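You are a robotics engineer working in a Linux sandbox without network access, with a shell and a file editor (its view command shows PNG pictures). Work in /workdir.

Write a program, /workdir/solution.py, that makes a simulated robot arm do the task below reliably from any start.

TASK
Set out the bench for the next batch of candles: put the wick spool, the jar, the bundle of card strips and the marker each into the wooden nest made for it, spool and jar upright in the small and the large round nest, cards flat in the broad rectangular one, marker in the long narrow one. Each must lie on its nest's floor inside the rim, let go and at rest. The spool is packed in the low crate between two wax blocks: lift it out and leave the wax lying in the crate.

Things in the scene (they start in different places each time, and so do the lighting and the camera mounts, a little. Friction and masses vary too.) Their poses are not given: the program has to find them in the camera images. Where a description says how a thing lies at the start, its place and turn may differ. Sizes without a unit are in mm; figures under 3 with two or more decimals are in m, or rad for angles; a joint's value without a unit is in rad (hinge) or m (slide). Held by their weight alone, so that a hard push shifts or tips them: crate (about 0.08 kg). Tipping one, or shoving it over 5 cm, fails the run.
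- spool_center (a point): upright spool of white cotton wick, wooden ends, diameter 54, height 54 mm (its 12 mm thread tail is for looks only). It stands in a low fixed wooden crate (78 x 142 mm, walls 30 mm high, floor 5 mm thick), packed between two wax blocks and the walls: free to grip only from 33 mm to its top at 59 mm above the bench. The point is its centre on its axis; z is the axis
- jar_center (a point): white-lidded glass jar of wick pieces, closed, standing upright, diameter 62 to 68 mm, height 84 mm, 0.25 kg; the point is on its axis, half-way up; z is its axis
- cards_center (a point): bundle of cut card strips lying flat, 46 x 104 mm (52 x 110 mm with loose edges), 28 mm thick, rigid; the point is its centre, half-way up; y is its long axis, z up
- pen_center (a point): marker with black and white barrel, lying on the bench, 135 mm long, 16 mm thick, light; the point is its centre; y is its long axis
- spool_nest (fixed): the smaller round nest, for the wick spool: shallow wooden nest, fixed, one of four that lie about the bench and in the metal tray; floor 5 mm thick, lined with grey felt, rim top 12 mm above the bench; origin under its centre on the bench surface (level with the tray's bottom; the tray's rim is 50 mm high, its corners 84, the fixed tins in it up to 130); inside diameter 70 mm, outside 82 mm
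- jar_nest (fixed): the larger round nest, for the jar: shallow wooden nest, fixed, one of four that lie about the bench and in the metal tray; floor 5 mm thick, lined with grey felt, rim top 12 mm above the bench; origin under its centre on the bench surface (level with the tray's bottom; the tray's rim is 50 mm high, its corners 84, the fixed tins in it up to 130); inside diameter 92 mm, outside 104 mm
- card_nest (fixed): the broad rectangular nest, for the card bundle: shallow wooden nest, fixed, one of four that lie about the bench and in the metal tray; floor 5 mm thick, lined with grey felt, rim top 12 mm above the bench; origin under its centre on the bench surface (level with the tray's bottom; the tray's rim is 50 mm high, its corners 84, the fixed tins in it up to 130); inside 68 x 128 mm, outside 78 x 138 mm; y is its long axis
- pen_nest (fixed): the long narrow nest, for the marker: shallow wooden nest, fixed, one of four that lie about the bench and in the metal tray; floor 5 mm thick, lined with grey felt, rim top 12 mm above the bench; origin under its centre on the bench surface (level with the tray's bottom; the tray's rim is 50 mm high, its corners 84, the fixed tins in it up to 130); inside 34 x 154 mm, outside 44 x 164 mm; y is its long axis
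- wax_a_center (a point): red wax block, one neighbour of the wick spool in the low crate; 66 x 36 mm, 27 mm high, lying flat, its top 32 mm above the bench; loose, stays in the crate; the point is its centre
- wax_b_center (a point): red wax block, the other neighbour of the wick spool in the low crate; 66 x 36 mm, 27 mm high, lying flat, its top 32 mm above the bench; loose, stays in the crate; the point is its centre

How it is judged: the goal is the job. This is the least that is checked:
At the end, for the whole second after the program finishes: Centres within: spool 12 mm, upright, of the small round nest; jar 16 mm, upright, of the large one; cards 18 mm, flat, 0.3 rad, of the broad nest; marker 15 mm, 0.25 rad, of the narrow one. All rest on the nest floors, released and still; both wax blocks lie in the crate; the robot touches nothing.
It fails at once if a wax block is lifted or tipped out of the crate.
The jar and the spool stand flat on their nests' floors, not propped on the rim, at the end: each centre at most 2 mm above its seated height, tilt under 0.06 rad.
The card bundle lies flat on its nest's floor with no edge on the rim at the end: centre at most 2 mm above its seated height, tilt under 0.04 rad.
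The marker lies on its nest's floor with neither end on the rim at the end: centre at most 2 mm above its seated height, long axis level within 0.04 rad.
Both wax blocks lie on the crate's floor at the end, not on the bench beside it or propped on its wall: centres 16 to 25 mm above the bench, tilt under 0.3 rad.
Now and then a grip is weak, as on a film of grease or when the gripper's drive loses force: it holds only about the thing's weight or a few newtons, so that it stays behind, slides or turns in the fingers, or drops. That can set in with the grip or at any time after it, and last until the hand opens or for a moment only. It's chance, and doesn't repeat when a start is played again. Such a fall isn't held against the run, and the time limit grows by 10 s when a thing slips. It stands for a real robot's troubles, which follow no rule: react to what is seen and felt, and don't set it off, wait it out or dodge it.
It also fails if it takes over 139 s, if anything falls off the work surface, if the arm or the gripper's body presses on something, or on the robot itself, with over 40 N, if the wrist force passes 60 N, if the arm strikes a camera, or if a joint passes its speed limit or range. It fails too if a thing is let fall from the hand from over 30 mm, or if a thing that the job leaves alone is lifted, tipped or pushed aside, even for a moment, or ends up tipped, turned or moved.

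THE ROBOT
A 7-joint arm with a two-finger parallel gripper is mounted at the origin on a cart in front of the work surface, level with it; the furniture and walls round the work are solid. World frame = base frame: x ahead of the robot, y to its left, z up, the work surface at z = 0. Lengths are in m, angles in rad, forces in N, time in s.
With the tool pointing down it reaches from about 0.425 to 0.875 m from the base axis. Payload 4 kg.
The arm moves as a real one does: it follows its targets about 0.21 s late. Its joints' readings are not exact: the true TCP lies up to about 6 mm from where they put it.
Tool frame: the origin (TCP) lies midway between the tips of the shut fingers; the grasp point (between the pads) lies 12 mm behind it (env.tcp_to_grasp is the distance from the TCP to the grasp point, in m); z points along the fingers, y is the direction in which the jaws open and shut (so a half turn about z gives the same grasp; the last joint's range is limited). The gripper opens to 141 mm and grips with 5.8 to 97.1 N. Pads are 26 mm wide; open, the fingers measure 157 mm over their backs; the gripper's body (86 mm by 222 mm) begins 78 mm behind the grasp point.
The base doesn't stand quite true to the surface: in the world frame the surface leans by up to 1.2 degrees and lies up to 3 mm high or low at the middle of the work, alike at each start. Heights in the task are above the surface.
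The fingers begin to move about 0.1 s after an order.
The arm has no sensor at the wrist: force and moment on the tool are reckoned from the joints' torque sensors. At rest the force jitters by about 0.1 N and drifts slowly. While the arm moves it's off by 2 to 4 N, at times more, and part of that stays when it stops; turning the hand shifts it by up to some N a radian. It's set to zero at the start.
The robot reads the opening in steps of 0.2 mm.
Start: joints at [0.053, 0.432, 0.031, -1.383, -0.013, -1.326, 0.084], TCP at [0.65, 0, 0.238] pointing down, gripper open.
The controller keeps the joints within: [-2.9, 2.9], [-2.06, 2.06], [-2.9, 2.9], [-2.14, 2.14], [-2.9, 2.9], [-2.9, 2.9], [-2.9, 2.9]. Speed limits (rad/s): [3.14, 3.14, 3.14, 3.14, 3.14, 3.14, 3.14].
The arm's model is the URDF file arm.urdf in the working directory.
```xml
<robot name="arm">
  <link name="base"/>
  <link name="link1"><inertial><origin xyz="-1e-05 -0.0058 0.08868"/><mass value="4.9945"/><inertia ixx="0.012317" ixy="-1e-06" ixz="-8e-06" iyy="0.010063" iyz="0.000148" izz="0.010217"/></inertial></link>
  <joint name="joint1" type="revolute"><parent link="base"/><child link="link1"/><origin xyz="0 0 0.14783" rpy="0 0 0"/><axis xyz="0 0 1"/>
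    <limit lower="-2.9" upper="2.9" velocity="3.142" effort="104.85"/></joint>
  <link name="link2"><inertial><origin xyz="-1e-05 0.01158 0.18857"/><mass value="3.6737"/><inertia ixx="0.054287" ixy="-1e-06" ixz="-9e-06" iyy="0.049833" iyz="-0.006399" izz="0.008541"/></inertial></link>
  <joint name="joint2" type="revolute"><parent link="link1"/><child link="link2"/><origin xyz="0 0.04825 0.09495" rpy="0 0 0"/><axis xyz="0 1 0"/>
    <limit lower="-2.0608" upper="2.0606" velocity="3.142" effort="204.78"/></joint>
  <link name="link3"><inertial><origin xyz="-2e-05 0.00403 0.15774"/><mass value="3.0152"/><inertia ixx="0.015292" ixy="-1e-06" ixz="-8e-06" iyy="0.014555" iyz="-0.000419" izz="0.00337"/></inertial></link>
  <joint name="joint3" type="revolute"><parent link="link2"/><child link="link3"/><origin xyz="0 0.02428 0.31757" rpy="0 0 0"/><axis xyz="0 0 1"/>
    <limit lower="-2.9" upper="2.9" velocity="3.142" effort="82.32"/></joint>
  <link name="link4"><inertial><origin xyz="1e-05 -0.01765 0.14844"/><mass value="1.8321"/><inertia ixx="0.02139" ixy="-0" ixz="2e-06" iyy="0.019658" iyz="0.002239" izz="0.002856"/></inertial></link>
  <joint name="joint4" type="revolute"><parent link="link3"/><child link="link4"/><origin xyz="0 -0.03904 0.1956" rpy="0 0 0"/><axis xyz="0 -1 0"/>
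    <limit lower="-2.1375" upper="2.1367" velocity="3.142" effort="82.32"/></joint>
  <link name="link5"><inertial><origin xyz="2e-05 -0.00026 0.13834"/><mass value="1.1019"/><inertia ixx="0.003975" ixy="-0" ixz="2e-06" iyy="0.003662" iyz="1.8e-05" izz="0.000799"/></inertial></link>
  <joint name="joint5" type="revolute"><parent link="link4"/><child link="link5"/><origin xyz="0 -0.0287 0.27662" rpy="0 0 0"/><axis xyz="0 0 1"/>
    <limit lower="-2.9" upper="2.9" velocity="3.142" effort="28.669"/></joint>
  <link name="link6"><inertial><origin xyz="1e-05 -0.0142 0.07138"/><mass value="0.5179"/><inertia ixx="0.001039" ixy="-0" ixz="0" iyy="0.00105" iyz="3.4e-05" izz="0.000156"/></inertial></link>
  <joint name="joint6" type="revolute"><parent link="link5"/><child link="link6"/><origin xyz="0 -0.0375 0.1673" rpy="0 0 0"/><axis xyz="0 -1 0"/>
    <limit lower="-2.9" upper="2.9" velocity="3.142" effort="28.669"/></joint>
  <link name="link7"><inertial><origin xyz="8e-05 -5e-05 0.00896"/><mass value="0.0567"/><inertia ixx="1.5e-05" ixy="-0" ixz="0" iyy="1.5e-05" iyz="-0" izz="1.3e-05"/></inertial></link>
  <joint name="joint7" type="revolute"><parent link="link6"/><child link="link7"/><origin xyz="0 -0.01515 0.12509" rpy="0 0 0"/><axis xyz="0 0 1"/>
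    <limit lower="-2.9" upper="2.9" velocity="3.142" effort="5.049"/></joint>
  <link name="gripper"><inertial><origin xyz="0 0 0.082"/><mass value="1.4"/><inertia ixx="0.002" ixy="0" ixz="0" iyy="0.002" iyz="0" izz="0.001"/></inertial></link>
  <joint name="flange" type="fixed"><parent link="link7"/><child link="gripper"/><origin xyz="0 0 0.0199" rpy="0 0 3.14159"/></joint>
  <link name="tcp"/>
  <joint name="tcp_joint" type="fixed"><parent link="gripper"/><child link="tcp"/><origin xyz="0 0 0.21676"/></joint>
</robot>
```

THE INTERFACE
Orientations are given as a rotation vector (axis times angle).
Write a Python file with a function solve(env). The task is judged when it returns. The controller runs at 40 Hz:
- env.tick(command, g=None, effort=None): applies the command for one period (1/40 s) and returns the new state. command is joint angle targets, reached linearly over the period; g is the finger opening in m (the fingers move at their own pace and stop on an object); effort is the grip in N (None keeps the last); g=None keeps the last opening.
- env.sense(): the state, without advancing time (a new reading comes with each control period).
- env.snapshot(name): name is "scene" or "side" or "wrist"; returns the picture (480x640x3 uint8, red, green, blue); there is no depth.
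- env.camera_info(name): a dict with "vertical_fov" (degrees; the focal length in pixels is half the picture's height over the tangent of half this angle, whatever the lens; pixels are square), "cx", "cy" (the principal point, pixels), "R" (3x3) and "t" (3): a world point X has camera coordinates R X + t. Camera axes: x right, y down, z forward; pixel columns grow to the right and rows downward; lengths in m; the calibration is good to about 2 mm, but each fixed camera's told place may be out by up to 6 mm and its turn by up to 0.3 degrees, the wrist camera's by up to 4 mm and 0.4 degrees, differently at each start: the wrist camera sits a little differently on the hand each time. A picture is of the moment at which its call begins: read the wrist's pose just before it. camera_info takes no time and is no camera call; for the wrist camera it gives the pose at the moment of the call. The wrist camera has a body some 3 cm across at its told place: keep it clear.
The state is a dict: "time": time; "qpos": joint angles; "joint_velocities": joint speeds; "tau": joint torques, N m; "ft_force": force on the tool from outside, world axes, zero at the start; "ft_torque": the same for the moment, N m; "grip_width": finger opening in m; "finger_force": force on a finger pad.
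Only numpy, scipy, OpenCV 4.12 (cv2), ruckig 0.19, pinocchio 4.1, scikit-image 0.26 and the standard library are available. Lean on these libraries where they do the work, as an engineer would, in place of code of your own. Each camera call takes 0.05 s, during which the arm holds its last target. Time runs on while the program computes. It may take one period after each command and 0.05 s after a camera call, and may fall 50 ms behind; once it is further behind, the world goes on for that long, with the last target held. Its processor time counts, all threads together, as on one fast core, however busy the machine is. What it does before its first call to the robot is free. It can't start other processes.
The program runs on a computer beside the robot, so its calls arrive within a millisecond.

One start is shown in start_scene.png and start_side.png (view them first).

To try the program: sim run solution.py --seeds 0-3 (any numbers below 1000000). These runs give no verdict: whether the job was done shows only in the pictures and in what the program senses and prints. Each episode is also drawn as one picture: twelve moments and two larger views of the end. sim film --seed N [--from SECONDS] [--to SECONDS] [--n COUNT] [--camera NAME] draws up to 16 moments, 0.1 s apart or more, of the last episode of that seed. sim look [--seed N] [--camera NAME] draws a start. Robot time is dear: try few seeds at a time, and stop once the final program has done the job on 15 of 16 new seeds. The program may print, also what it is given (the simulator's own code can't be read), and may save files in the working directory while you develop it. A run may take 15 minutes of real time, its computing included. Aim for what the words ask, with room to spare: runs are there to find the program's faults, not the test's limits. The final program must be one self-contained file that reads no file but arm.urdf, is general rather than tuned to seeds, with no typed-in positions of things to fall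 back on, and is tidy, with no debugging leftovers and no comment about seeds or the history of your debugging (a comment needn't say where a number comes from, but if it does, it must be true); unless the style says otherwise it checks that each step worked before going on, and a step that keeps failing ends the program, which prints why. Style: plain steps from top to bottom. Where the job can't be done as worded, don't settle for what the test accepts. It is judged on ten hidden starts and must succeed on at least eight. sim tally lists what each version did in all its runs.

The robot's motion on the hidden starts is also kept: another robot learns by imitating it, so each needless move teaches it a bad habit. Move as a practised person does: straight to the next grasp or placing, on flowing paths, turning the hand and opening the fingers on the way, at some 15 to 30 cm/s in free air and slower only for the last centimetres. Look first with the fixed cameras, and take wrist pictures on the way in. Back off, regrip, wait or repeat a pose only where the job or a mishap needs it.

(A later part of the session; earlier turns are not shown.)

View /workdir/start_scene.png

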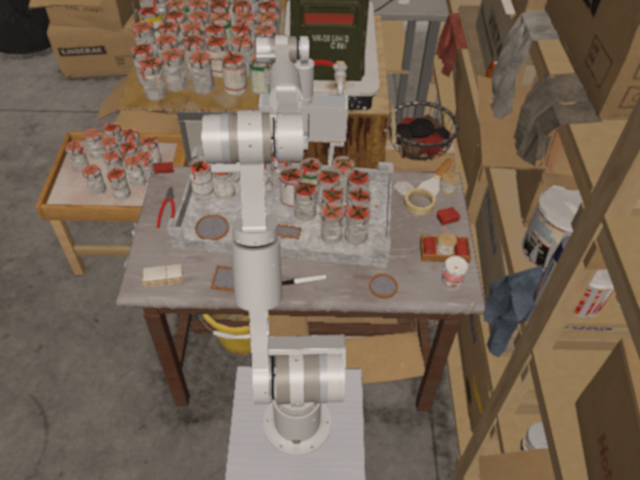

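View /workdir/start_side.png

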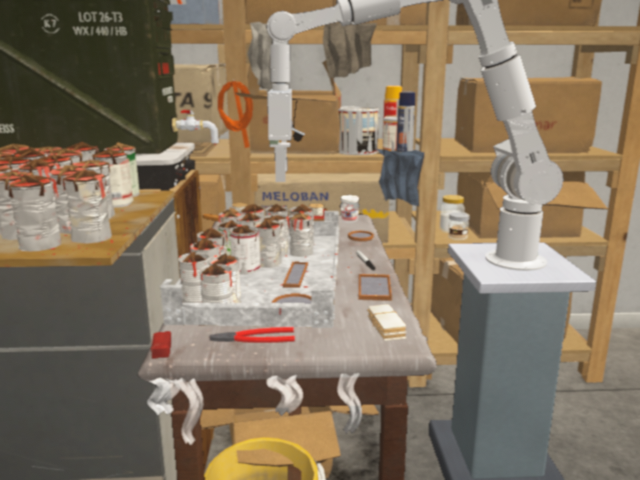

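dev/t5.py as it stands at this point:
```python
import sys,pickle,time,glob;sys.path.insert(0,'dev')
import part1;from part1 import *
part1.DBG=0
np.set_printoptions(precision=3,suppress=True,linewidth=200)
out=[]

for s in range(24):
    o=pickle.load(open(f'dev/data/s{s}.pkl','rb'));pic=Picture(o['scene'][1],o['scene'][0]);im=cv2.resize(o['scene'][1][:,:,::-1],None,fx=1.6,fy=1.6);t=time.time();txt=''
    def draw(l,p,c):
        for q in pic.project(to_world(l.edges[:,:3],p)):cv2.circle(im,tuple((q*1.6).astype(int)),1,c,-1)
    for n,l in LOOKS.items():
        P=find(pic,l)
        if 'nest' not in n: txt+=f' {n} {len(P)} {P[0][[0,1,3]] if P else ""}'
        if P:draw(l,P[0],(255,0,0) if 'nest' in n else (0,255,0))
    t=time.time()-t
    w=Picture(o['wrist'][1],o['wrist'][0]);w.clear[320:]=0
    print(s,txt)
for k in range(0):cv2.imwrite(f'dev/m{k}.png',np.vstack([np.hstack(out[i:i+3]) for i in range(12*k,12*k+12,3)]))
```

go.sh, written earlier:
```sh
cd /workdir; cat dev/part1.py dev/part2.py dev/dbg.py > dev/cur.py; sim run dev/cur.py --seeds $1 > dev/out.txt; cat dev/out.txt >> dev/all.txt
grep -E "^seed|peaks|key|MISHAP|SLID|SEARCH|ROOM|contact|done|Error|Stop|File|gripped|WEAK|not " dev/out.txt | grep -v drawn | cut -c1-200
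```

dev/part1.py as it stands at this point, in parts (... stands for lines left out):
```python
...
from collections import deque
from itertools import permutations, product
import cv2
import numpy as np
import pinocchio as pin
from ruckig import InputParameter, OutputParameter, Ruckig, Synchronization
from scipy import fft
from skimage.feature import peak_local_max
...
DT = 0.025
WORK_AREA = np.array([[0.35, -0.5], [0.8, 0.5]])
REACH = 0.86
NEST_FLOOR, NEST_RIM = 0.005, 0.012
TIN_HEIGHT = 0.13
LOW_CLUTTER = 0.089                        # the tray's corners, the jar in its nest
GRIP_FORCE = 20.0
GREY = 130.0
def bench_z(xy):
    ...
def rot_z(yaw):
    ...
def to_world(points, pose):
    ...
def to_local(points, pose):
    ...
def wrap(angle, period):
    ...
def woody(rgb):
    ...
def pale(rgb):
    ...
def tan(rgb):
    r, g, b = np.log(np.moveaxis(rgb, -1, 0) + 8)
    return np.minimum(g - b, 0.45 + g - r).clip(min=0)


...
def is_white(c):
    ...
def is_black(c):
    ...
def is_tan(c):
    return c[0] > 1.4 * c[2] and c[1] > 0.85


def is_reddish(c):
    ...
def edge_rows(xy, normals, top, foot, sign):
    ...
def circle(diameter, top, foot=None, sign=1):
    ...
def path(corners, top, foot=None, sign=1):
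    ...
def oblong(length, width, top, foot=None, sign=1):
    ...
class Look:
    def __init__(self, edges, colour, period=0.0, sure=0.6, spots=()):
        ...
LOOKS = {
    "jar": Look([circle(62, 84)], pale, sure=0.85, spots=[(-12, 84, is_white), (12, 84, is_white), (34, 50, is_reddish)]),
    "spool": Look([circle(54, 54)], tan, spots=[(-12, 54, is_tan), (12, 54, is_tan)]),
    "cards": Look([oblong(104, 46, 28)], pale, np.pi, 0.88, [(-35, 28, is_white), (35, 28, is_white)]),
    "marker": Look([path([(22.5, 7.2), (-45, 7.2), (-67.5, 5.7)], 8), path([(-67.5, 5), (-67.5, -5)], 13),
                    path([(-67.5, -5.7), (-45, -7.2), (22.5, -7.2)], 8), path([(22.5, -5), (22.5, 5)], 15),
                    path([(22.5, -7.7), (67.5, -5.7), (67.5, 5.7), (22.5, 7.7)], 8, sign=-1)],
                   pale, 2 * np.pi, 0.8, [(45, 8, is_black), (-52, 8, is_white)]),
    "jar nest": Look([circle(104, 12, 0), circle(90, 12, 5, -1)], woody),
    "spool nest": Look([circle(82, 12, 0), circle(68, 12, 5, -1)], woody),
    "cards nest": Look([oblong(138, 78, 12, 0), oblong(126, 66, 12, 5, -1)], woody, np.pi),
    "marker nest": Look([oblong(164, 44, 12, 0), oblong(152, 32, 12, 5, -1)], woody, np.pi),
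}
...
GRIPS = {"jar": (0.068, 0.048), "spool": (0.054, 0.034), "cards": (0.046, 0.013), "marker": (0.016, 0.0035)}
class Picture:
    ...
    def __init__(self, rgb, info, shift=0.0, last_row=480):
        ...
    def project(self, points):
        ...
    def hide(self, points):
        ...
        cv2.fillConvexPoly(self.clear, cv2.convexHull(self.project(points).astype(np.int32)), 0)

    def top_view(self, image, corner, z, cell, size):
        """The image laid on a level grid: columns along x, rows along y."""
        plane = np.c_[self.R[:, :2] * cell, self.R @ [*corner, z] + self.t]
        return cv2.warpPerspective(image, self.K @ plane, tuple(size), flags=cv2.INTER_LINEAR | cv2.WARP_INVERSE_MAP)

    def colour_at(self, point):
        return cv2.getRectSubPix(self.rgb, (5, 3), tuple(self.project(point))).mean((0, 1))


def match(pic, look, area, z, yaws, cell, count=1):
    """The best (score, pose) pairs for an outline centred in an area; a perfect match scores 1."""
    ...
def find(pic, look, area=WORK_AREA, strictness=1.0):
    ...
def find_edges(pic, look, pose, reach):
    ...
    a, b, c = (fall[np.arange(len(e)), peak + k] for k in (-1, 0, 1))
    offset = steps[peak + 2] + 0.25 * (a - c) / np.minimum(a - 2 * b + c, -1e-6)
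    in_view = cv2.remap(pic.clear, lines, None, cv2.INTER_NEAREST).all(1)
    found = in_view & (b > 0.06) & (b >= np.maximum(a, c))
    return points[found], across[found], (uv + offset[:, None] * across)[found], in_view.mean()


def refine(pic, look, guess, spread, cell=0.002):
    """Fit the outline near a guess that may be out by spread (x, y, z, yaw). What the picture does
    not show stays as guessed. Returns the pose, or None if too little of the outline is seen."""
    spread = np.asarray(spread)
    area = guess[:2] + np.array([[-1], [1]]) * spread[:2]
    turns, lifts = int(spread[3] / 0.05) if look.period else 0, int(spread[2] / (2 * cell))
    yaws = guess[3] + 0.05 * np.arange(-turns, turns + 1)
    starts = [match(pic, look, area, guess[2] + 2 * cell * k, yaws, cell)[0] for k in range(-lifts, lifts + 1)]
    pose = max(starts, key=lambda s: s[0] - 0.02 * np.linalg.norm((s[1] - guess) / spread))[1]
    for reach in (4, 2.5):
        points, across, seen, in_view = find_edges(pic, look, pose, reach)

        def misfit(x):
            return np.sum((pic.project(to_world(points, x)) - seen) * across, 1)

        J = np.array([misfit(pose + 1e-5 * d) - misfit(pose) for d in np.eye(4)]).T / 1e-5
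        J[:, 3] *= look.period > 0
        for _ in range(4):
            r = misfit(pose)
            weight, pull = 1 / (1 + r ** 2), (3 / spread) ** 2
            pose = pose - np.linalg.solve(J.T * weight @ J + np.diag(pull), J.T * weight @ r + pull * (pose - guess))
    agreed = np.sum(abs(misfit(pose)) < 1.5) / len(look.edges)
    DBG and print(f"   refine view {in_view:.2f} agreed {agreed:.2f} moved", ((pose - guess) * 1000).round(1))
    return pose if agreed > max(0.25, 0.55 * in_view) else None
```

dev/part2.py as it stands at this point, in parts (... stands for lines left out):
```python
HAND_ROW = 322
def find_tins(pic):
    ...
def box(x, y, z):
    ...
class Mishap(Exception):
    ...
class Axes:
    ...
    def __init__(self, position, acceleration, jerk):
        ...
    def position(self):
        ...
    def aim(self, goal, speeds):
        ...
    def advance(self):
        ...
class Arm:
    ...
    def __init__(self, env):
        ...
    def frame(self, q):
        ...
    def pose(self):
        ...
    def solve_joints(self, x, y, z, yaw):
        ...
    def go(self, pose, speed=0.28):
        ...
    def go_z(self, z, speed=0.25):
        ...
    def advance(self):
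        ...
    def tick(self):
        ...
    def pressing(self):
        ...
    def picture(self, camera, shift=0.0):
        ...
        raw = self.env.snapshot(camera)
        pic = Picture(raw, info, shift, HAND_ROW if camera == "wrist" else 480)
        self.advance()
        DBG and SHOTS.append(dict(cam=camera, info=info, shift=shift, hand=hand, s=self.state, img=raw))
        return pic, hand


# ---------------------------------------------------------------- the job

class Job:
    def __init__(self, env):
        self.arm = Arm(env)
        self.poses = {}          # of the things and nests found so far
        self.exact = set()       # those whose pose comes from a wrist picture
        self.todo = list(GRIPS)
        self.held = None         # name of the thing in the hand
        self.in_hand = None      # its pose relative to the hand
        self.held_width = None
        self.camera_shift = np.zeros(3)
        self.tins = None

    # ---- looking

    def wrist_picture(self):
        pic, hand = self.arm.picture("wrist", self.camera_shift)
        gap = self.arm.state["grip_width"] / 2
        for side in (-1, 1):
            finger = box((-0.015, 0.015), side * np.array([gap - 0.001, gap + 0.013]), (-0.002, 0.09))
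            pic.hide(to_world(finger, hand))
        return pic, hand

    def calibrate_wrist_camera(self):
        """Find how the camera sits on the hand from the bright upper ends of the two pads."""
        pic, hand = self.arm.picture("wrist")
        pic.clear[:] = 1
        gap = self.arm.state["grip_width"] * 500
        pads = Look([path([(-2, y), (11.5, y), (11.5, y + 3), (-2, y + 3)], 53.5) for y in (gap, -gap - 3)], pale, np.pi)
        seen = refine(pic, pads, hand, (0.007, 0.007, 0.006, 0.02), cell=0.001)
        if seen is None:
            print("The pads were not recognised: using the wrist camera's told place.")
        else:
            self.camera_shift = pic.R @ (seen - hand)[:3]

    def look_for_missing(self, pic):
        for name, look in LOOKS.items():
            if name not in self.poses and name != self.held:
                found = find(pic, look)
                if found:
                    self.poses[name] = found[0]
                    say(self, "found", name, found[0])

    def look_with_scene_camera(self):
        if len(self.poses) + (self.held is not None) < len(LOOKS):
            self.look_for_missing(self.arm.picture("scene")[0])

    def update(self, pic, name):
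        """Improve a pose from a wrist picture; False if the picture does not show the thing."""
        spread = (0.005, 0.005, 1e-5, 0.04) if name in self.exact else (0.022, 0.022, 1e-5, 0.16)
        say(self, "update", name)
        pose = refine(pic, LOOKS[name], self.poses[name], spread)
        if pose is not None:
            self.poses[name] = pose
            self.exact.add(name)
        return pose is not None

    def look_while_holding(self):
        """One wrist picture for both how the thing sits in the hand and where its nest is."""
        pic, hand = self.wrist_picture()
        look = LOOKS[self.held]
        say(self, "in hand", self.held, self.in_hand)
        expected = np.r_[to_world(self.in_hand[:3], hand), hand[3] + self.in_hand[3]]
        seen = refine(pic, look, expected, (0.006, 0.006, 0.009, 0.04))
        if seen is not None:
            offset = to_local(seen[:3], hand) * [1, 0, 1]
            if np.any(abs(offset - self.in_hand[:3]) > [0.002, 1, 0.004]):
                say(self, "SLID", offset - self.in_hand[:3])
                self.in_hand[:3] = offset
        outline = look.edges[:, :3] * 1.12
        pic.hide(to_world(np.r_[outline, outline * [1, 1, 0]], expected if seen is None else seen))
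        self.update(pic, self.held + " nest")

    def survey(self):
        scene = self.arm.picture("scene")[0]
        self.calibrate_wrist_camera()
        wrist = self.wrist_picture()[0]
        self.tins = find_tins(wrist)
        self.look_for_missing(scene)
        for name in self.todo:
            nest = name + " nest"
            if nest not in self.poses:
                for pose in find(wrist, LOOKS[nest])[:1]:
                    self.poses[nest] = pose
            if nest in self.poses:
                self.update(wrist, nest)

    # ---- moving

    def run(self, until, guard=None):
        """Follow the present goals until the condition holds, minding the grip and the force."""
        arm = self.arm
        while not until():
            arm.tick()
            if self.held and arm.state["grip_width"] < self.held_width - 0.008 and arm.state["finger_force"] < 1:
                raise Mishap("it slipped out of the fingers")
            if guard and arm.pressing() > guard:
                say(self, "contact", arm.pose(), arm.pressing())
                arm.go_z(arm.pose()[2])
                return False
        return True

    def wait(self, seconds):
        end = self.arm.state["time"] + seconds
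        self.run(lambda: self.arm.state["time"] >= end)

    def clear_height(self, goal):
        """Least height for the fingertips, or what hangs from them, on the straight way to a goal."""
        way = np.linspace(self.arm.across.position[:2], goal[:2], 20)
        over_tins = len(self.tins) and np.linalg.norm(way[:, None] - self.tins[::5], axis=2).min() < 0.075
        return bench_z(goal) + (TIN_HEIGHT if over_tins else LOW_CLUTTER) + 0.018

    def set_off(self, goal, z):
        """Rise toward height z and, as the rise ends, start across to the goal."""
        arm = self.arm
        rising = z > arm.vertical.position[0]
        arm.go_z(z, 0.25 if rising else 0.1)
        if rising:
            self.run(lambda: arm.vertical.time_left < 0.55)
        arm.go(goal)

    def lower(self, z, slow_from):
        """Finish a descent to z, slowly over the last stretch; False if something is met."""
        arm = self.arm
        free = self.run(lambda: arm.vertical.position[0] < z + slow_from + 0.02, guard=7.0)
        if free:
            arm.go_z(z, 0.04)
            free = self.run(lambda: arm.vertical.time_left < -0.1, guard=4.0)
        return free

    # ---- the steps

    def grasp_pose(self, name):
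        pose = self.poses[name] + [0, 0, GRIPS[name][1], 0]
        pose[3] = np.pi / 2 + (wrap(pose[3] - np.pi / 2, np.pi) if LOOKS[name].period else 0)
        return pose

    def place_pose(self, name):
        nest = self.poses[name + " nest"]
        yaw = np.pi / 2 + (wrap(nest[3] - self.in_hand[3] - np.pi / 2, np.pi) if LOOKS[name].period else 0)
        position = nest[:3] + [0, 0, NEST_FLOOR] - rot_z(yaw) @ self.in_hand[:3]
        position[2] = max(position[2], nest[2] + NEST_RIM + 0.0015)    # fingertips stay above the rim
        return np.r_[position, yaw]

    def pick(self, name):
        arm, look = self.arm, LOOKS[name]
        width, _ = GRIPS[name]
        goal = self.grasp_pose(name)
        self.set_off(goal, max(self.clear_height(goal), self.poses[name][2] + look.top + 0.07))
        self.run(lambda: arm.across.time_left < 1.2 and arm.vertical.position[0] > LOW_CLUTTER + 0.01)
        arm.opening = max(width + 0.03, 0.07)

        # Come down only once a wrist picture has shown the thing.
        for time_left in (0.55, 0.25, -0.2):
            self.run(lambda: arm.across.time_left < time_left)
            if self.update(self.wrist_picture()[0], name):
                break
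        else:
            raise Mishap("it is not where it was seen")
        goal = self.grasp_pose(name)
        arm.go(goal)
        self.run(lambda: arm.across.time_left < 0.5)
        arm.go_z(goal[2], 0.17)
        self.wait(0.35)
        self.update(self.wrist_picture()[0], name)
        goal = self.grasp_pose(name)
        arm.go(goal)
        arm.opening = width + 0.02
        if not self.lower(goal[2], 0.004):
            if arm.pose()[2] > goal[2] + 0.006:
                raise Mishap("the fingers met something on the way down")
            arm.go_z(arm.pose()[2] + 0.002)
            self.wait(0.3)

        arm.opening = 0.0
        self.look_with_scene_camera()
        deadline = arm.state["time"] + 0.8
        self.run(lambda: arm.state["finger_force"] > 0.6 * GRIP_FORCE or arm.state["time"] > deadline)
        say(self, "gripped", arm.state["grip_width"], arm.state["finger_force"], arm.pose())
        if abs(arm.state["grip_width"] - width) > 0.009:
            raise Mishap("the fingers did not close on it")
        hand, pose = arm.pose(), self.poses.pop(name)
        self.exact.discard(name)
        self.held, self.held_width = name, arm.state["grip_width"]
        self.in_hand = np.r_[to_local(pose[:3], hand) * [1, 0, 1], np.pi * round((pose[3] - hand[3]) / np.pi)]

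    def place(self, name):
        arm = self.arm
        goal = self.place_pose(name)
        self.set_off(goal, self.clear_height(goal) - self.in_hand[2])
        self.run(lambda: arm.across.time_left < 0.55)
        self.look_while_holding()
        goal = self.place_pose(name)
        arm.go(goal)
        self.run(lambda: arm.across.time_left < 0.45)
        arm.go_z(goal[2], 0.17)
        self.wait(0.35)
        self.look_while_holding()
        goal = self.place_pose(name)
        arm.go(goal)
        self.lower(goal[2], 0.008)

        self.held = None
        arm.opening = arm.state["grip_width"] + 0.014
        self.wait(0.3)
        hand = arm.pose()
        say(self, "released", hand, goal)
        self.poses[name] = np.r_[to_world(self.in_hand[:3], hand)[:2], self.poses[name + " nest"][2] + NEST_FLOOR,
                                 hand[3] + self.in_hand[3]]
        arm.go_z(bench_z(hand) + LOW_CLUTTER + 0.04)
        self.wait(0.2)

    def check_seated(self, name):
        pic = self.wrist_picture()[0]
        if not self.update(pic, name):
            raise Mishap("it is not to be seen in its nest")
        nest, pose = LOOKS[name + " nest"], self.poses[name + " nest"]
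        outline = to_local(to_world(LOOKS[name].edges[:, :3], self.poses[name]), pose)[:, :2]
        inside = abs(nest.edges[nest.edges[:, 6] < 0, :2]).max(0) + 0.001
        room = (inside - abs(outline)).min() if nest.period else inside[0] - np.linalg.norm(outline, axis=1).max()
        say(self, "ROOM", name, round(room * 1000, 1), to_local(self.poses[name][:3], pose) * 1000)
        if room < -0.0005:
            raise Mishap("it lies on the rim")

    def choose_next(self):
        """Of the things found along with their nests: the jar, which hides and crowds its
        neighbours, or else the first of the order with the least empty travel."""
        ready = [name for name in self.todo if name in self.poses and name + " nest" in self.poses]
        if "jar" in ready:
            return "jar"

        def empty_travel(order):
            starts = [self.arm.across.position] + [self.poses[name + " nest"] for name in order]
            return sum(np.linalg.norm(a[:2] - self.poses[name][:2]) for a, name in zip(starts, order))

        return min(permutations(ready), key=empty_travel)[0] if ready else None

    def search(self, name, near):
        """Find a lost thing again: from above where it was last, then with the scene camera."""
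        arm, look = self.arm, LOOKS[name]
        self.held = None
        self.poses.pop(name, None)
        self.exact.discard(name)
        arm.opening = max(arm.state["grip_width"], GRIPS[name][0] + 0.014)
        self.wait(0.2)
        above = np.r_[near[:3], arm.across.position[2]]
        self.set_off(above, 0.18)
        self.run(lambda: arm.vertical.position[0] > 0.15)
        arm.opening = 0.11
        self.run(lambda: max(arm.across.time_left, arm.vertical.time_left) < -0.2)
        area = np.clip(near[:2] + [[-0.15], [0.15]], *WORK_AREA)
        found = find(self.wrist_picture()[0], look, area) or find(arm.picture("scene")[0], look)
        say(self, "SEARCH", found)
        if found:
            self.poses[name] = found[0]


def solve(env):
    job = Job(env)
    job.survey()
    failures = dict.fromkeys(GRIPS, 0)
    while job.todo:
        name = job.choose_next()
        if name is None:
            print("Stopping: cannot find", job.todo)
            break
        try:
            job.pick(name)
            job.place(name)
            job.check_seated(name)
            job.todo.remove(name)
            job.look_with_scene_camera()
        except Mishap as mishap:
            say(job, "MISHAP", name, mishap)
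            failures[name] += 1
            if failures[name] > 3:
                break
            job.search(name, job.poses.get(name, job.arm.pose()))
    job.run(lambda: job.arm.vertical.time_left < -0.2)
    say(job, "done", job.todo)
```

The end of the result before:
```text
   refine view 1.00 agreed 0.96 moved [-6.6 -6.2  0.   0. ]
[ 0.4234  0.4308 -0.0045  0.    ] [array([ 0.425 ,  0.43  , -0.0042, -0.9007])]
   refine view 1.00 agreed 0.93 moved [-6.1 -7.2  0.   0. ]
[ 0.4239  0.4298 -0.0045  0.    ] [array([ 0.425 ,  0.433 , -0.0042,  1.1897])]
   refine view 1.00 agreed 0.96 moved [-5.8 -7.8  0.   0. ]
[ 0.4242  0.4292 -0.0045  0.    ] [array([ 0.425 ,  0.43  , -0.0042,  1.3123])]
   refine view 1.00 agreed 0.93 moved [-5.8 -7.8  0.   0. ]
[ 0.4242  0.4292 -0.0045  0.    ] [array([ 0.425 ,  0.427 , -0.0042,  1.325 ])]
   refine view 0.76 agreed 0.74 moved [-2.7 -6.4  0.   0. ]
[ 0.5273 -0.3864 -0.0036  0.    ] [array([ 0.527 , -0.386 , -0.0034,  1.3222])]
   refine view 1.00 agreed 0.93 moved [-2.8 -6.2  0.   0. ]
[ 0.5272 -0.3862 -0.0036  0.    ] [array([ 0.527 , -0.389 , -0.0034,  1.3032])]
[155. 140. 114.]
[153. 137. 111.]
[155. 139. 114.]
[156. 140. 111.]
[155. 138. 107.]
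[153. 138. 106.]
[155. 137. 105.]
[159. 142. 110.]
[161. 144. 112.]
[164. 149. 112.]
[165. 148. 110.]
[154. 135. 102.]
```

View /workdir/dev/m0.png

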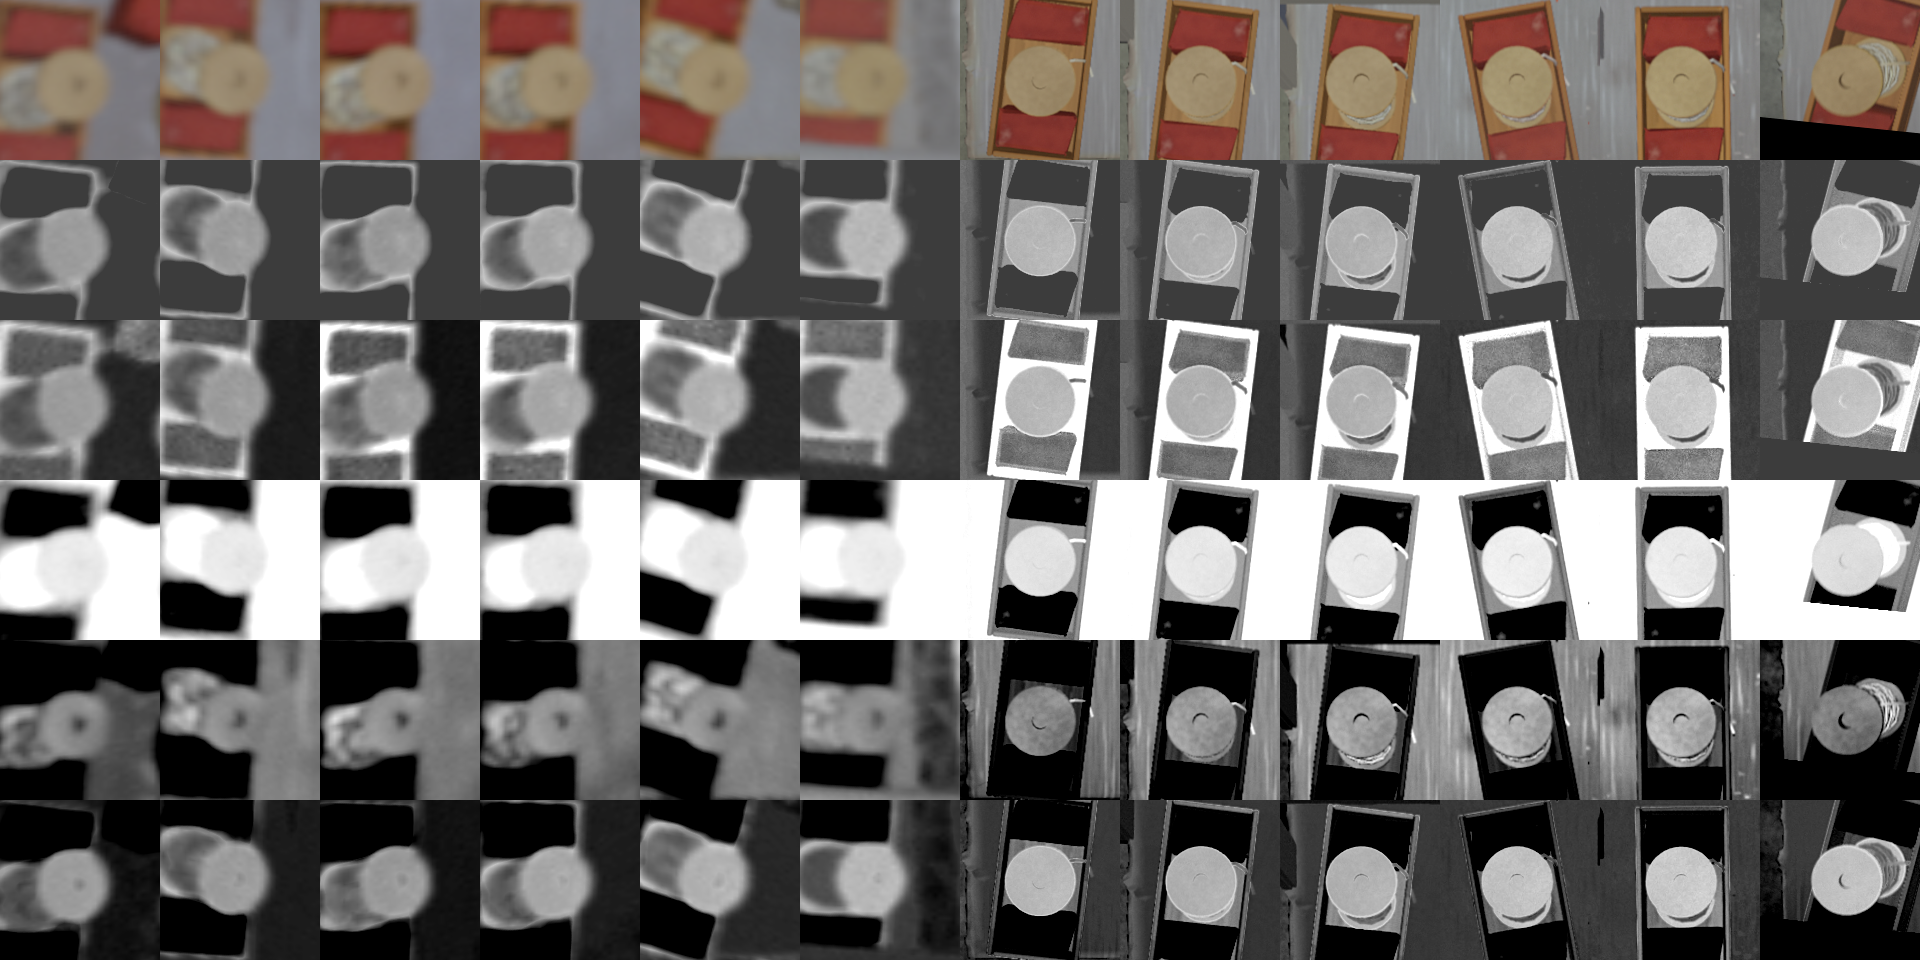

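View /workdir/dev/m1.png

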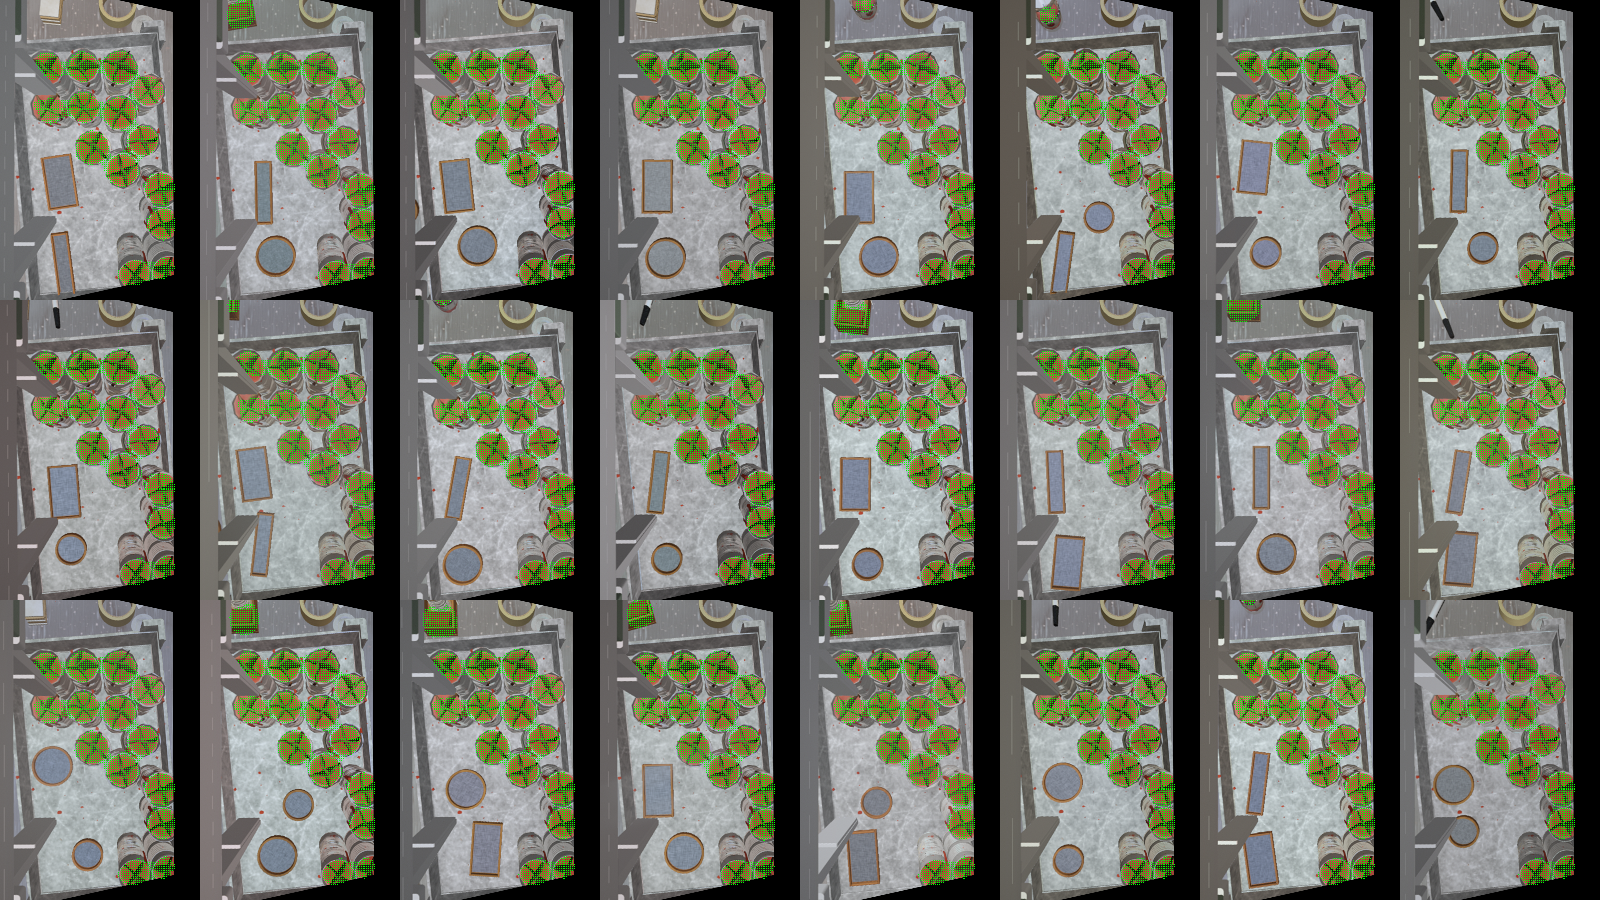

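```bash
cd /workdir; python - <<'E'
s=open('dev/part1.py').read()
s=s.replace("0.45 + g - r","0.37 + g - r").replace("return c[0] > 1.4 * c[2] and c[1] > 0.85","return 1.22 * c[2] < c[0] < 1.3 * c[1] and c[1] > 0.75")
s=s.replace("return pose if agreed > max(0.25, 0.55 * in_view) else None","return pose if agreed > max(least, 0.55 * in_view) else None").replace("spread, cell=0.002):","spread, least=0.15, cell=0.002):").replace("or None if too little of the outline is seen.","or None if under the least share of\n    the outline is seen.")
s=s.replace('''    def colour_at(''','''    def shows(self, point):
        u, v = self.project(point).astype(int)
        return 0 <= u < self.clear.shape[1] and 0 <= v < self.clear.shape[0] and self.clear[v, u]

    def colour_at(''')
open('dev/part1.py','w').write(s)
s=open('dev/part2.py').read()
a=s.index("# ---------------------------------------------------------------- the job")
s=s[:a]+'''# ---------------------------------------------------------------- the job

class Job:
    def __init__(self, env):
        self.arm = Arm(env)
        self.todo = list(GRIPS)
        self.poses = {}                   # of the things and nests found so far
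        self.rough = set()                # those seen only by the scene camera
        self.scene_error = np.zeros(2)    # its error across the bench, learnt from the wrist camera
        self.camera_shift = np.zeros(3)   # the wrist camera's error on the hand
        self.tins = None
        self.held = None                  # name of the thing in the hand
        self.in_hand = None               # its pose relative to the hand
        self.held_width = None

    # ---- looking

    def wrist_picture(self):
        pic, hand = self.arm.picture("wrist", self.camera_shift)
        gap = self.arm.state["grip_width"] / 2
        for side in (-1, 1):
            finger = box((-0.014, 0.014), side * np.array([gap, gap + 0.011]), (0.0, 0.09))
            pic.hide(to_world(finger, hand))
        return pic, hand

    def calibrate_wrist_camera(self):
        """Find how the camera sits on the hand from the bright upper ends of the two pads."""
        pic, hand = self.arm.picture("wrist")
        pic.clear[:] = 1
        gap = self.arm.state["grip_width"] * 500
        pads = Look([path([(-2, y), (11.5, y), (11.5, y + 3), (-2, y + 3)], 53.5) for y in (gap, -gap - 3)], pale, np.pi)
        seen = refine(pic, pads, hand, (0.007, 0.007, 0.006, 0.02), cell=0.001)
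        if seen is None:
            print("The pads were not recognised: using the wrist camera's told place.")
        else:
            self.camera_shift = pic.R @ (seen - hand)[:3]

    def look_with_scene_camera(self, strictness=1.0):
        """Look for whatever has not been found yet."""
        missing = [name for name in LOOKS if name not in self.poses and name != self.held]
        if missing:
            pic = self.arm.picture("scene")[0]
            for name in missing:
                for pose in find(pic, LOOKS[name], strictness=strictness)[:1]:
                    self.poses[name] = pose - [*self.scene_error, 0, 0]
                    self.rough.add(name)
                    say(self, "found", name, self.poses[name])

    def update(self, pic, name, least=0.15):
        """Improve a pose from a wrist picture; False if the picture does not show the thing."""
        spread = (0.028, 0.028, 1e-5, 0.16) if name in self.rough else (0.005, 0.005, 1e-5, 0.04)
        say(self, "update", name, name in self.rough)
        pose = refine(pic, LOOKS[name], self.poses[name], spread, least)
        if pose is None:
            return False
        if name in self.rough:
            self.rough.remove(name)
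            error = 0.7 * (self.poses[name] - pose)[:2]
            self.scene_error += error
            for other in self.rough:
                self.poses[other][:2] -= error
        self.poses[name] = pose
        return True

    def look_in_passing(self, pic):
        """Measure the nests that an empty-handed picture happens to show."""
        for name in sorted(self.rough):
            if name.endswith("nest") and pic.shows(self.poses[name][:3]):
                self.update(pic, name, least=0.5)

    def look_while_holding(self):
        """One wrist picture for both how the thing sits in the hand and where its nest is."""
        pic, hand = self.wrist_picture()
        look = LOOKS[self.held]
        say(self, "in hand", self.held, self.in_hand)
        expected = np.r_[to_world(self.in_hand[:3], hand), hand[3] + self.in_hand[3]]
        seen = refine(pic, look, expected, (0.006, 0.006, 0.009, 0.04))
        if seen is not None:
            offset = to_local(seen[:3], hand) * [1, 0, 1]
            if abs(offset[0] - self.in_hand[0]) > 0.003 or offset[2] < self.in_hand[2] - 0.003:
                say(self, "SLID", offset - self.in_hand[:3])
                self.in_hand[:3] = offset
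        else:
            say(self, "not seen in hand")
        outline = look.edges[:, :3] * [1.08, 1.12, 1]
        pic.hide(to_world(np.r_[outline, outline * [1, 1, 0]], expected if seen is None else seen))
        self.update(pic, self.held + " nest")

    def survey(self):
        self.look_with_scene_camera()
        self.calibrate_wrist_camera()
        pic = self.wrist_picture()[0]
        self.tins = find_tins(pic)
        self.look_in_passing(pic)
        for nest in (name + " nest" for name in self.todo):
            if nest not in self.poses:
                for pose in find(pic, LOOKS[nest])[:1]:
                    self.poses[nest] = pose
                    self.update(pic, nest)

    # ---- moving

    def run(self, until, guard=None):
        """Follow the present goals until the condition holds, minding the grip. With a guard (N),
        stop descending and return False if the hand meets something."""
        arm = self.arm
        while not until():
            arm.tick()
            if self.held and arm.state["finger_force"] < 0.5 * GRIP_FORCE and not getattr(self, "w", 0) > arm.state["time"]:
                self.w = arm.state["time"] + 0.5; say(self, "WEAK", arm.state["finger_force"], arm.state["grip_width"], arm.pose())
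            if self.held and arm.state["grip_width"] < self.held_width - 0.008 and arm.state["finger_force"] < 1:
                raise Mishap("it slipped out of the fingers")
            if guard and arm.pressing() > guard:
                say(self, "contact", arm.pose(), arm.pressing(), arm.vertical.goal)
                arm.go_z(arm.pose()[2])
                return False
        return True

    def wait(self, seconds, guard=None):
        end = self.arm.state["time"] + seconds
        return self.run(lambda: self.arm.state["time"] >= end, guard)

    def clear_height(self, goal):
        """Least height for the fingertips, or what hangs from them, on the straight way to a goal."""
        way = np.linspace(self.arm.across.position[:2], goal[:2], 20)
        over_tins = not len(self.tins) or np.linalg.norm(way[:, None] - self.tins[::5], axis=2).min() < 0.08
        return bench_z(goal) + (TIN_HEIGHT if over_tins else LOW_CLUTTER) + 0.018

    def set_off(self, goal, z):
        """Make for height z and, once a rise nears its end, start across to the goal."""
        arm = self.arm
        rising = z > arm.vertical.position[0]
        arm.go_z(z, 0.25 if rising else 0.1)
        if rising:
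            self.run(lambda: arm.vertical.time_left < 0.55)
        arm.go(goal)

    def lower(self, z):
        """Finish a descent to z, slowly over the last centimetres; False if something is met."""
        arm = self.arm
        arm.go_z(z, 0.17)
        if not self.run(lambda: arm.vertical.position[0] < z + 0.032, guard=7.0):
            return False
        arm.go_z(z, 0.04)
        return self.run(lambda: arm.vertical.time_left < -0.05, guard=4.0)

    # ---- the steps

    def grasp_pose(self, name):
        pose = self.poses[name] + [0, 0, GRIPS[name][1], 0]
        pose[3] = np.pi / 2 + (wrap(pose[3] - np.pi / 2, np.pi) if LOOKS[name].period else 0)
        return pose

    def place_pose(self, name):
        nest = self.poses[name + " nest"]
        yaw = np.pi / 2 + (wrap(nest[3] - self.in_hand[3] - np.pi / 2, np.pi) if LOOKS[name].period else 0)
        return np.r_[nest[:3] + [0, 0, NEST_FLOOR] - rot_z(yaw) @ self.in_hand[:3], yaw]

    def pick(self, name):
        arm, width = self.arm, GRIPS[name][0]
        goal = self.grasp_pose(name)
        self.set_off(goal, max(self.clear_height(goal), self.poses[name][2] + LOOKS[name].top + 0.07))
        self.run(lambda: arm.across.time_left < 1.2 and arm.vertical.position[0] > LOW_CLUTTER + 0.01)
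        arm.opening = max(width + 0.03, 0.07)

        # Come down only once a wrist picture has shown the thing, and look again on the way down.
        for time_left in (0.5, 0.25, -0.2):
            self.run(lambda: arm.across.time_left < time_left)
            pic = self.wrist_picture()[0]
            self.look_in_passing(pic)
            if self.update(pic, name, least=0.45):
                break
        else:
            raise Mishap("it is not where it was seen")
        arm.go(self.grasp_pose(name))
        self.run(lambda: arm.across.time_left < 0.5)
        arm.go_z(goal[2], 0.17)
        self.wait(0.35)
        pic = self.wrist_picture()[0]
        self.update(pic, name)
        self.look_in_passing(pic)
        goal = self.grasp_pose(name)
        arm.go(goal)
        arm.opening = width + 0.02
        if not self.lower(goal[2]):
            if arm.pose()[2] > goal[2] + NEST_RIM:
                raise Mishap("the fingers met something on the way down")
            arm.go_z(arm.pose()[2] + 0.001)
            self.wait(0.3)

        arm.opening = 0.0
        self.look_with_scene_camera()
        deadline = arm.state["time"] + 0.8
        self.run(lambda: arm.state["finger_force"] > 0.6 * GRIP_FORCE or arm.state["time"] > deadline)
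        say(self, "gripped", name, arm.state["grip_width"], arm.state["finger_force"], arm.pose())
        if abs(arm.state["grip_width"] - width) > 0.009:
            raise Mishap("the fingers did not close on it")
        hand, pose = arm.pose(), self.poses.pop(name)
        self.held, self.held_width = name, arm.state["grip_width"]
        self.in_hand = np.r_[to_local(pose[:3], hand) * [1, 0, 1], np.pi * round((pose[3] - hand[3]) / np.pi)]

    def place(self, name):
        arm, nest = self.arm, name + " nest"
        goal = self.place_pose(name)
        self.set_off(goal, self.clear_height(goal) - self.in_hand[2])
        self.run(lambda: arm.across.time_left < 0.55)
        self.look_while_holding()
        arm.go(self.place_pose(name))
        self.run(lambda: arm.across.time_left < 0.45)
        arm.go_z(goal[2], 0.17)
        for _ in range(2):
            self.wait(0.3)
            self.look_while_holding()
            goal = self.place_pose(name)
            arm.go(goal)
            if nest not in self.rough:
                break

        # Set it down until the floor is felt. The fingers do not fit inside the marker's rim
        # with room to open, so they stop just above it.
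        above_rim = self.poses[nest][2] + NEST_RIM + 0.0015
        if self.lower(max(goal[2] + 0.001, above_rim)) and goal[2] > above_rim:
            arm.go_z(max(goal[2] - 0.005, above_rim), 0.008)
            self.run(lambda: arm.vertical.time_left < -0.2, guard=2.0)

        self.held = None
        arm.opening = arm.state["grip_width"] + 0.014
        self.wait(0.3)
        hand = arm.pose()
        say(self, "released", name, hand, "dz %.1f" % (1000 * (hand[2] - goal[2])))
        self.poses[name] = np.r_[to_world(self.in_hand[:3], hand)[:2], self.poses[nest][2] + NEST_FLOOR,
                                 hand[3] + self.in_hand[3]]
        arm.go_z(bench_z(hand) + LOW_CLUTTER + 0.04)
        self.wait(0.2)

    def is_seated(self, name):
        """Whether the thing's outline, as last seen, lies inside its nest's rim."""
        nest, pose = LOOKS[name + " nest"], self.poses[name + " nest"]
        outline = to_local(to_world(LOOKS[name].edges[:, :3], self.poses[name]), pose)[:, :2]
        inside = abs(nest.edges[nest.edges[:, 6] < 0, :2]).max(0) + 0.001
        room = (inside - abs(outline)).min() if nest.period else inside[0] - np.linalg.norm(outline, axis=1).max()
        say(self, "ROOM", name, round(room * 1000, 1), (self.poses[name] - pose)[:2] * 1000)
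        return room > -0.001

    def check(self, name):
        pic = self.wrist_picture()[0]
        if not (self.update(pic, name) and self.is_seated(name)):
            raise Mishap("it is not to be seen inside the rim")

    def choose_next(self):
        """Of the things found along with their nests: the jar, which hides and crowds its
        neighbours, or else the first of the order with the least empty travel."""
        ready = [name for name in self.todo if name in self.poses and name + " nest" in self.poses]
        if "jar" in ready:
            return "jar"

        def empty_travel(order):
            starts = [self.arm.across.position] + [self.poses[name + " nest"] for name in order]
            return sum(np.linalg.norm(a[:2] - self.poses[name][:2]) for a, name in zip(starts, order))

        return min(permutations(ready), key=empty_travel)[0] if ready else None

    def search(self, name, near):
        """Find a lost thing again: from above where it was last, then with the scene camera."""
        arm, look = self.arm, LOOKS[name]
        self.held = None
        self.poses.pop(name, None)
        self.rough.discard(name)
        arm.opening = max(arm.state["grip_width"], GRIPS[name][0] + 0.014)
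        self.wait(0.2)
        above = np.r_[near[:3], arm.across.position[2]]
        self.set_off(above, 0.18)
        self.run(lambda: arm.vertical.position[0] > 0.15)
        arm.opening = 0.11
        self.run(lambda: max(arm.across.time_left, arm.vertical.time_left) < -0.2)
        area = np.clip(near[:2] + [[-0.15], [0.15]], *WORK_AREA)
        pic = self.wrist_picture()[0]
        found = find(pic, look, area, 0.7)
        say(self, "SEARCH", found)
        if found:
            self.poses[name] = found[0]
            self.update(pic, name)
        else:
            self.look_with_scene_camera()


def solve(env):
    job = Job(env)
    job.survey()
    failures = dict.fromkeys(GRIPS, 0)
    while job.todo:
        name = job.choose_next()
        if name is None:
            print("Stopping: cannot find", job.todo)
            break
        try:
            job.pick(name)
            job.place(name)
            job.check(name)
            job.todo.remove(name)
            job.look_with_scene_camera()
        except Mishap as mishap:
            say(job, "MISHAP", name, mishap)
            failures[name] += 1
            if failures[name] > 1:
                break
            job.search(name, job.poses.get(name, job.arm.pose()))
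            if name in job.poses and job.is_seated(name):
                job.todo.remove(name)
    job.run(lambda: job.arm.vertical.time_left < -0.2)
    say(job, "done", job.todo)
'''
open('dev/part2.py','w').write(s)
E
python dev/t5.py | sed 's/\[[^]]*\]//g' | grep -v "jar 1  spool 1  cards 1  marker 1"; sed -i 's/|gripped|/|released|/; s/|contact|/|/' dev/go.sh; bash dev/go.sh 0,5,9,13
```

```text
5  jar 1  spool 1  cards 0  marker 1 
7  jar 1  spool 1  cards 1  marker 0 
13  jar 1  spool 1  cards 1  marker 0 
seed 0: ran (37.55 s, 0.25 s of it while the program computed)
  peaks (forces smoothed over 0.04 s; joint_speed as a share of its limit): {'wrist_N': 8.58, 'joint_speed': 0.49}
    key 4186357
    7.78 released jar [ 0.404  -0.1892  0.0498  1.5702] dz -1.3
    8.07 ROOM jar 14.3 [ 0.6208 -0.2712]
    17.05 released cards [0.5896 0.0845 0.0115 1.4192] dz -1.2
    17.32 ROOM cards 10.2 [0.8719 0.468 ]
    27.93 released spool [0.4204 0.1827 0.031  1.5711] dz -4.8
    28.20 ROOM spool 6.0 [0.0249 1.9793]
    35.00 released marker [0.6007 0.2991 0.0075 1.4438] dz 4.9
    35.27 ROOM marker 8.6 [-0.5795  0.5471]
    36.25 done []
seed 5: ran (38.23 s, 0.18 s of it while the program computed)
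  peaks (forces smoothed over 0.04 s; joint_speed as a share of its limit): {'wrist_N': 12.43, 'joint_speed': 0.48}
    key 4560366
    10.98 released spool [0.6862 0.1796 0.027  1.571 ] dz -5.0
    11.26 ROOM spool 6.1 [0.2209 1.8411]
    21.41 released jar [0.4064 0.1722 0.0492 1.5709] dz -0.9
    21.68 ROOM jar 14.6 [ 0.4185 -0.1535]
    28.23 released marker [0.591  0.2995 0.0076 1.7089] dz 5.0
    28.51 ROOM marker 6.0 [0.0234 3.4893]
    35.71 released cards [ 0.404  -0.1673  0.0145  1.4848] dz -1.5
    36.01 ROOM cards 10.4 [0.5999 0.6966]
    36.93 done []
seed 9: ran (36.48 s, 0.23 s of it while the program computed)
  peaks (forces smoothed over 0.04 s; joint_speed as a share of its limit): {'wrist_N': 7.21, 'joint_speed': 0.38}
    key 4341003
    7.83 released jar [0.4359 0.2157 0.0488 1.5705] dz -0.6
    8.11 ROOM jar 14.0 [ 0.2901 -0.9055]
    17.66 released spool [ 0.415  -0.1479  0.0322  1.5703] dz -4.7
    17.93 ROOM spool 7.2 [0.0573 0.8003]
    26.78 released cards [0.5716 0.0686 0.0116 1.4348] dz -1.4
    27.06 ROOM cards 10.2 [0.7299 0.0398]
    33.93 released marker [0.5941 0.2504 0.0076 1.6828] dz 4.9
    34.23 ROOM marker 9.2 [ 0.1692 -0.2861]
    35.18 done []
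seed 13: ran (38.6 s, 0.23 s of it while the program computed)
  peaks (forces smoothed over 0.04 s; joint_speed as a share of its limit): {'wrist_N': 6.7, 'joint_speed': 0.56}
    key 4272561
    9.22 released cards [0.6089 0.2991 0.0095 1.6624] dz -2.3
    9.50 ROOM cards 10.3 [0.6016 0.4014]
    18.38 released spool [ 0.3906 -0.2234  0.0325  1.5706] dz -4.7
    18.65 ROOM spool 6.7 [0.1356 1.2509]
    26.73 released jar [0.4217 0.128  0.0495 1.5711] dz -0.5
    27.00 ROOM jar 14.3 [ 0.3387 -0.6119]
    36.05 released marker [0.5765 0.0892 0.0084 1.5318] dz 5.0
    36.33 ROOM marker 9.0 [-0.0843 -0.4623]
    37.30 done []
```

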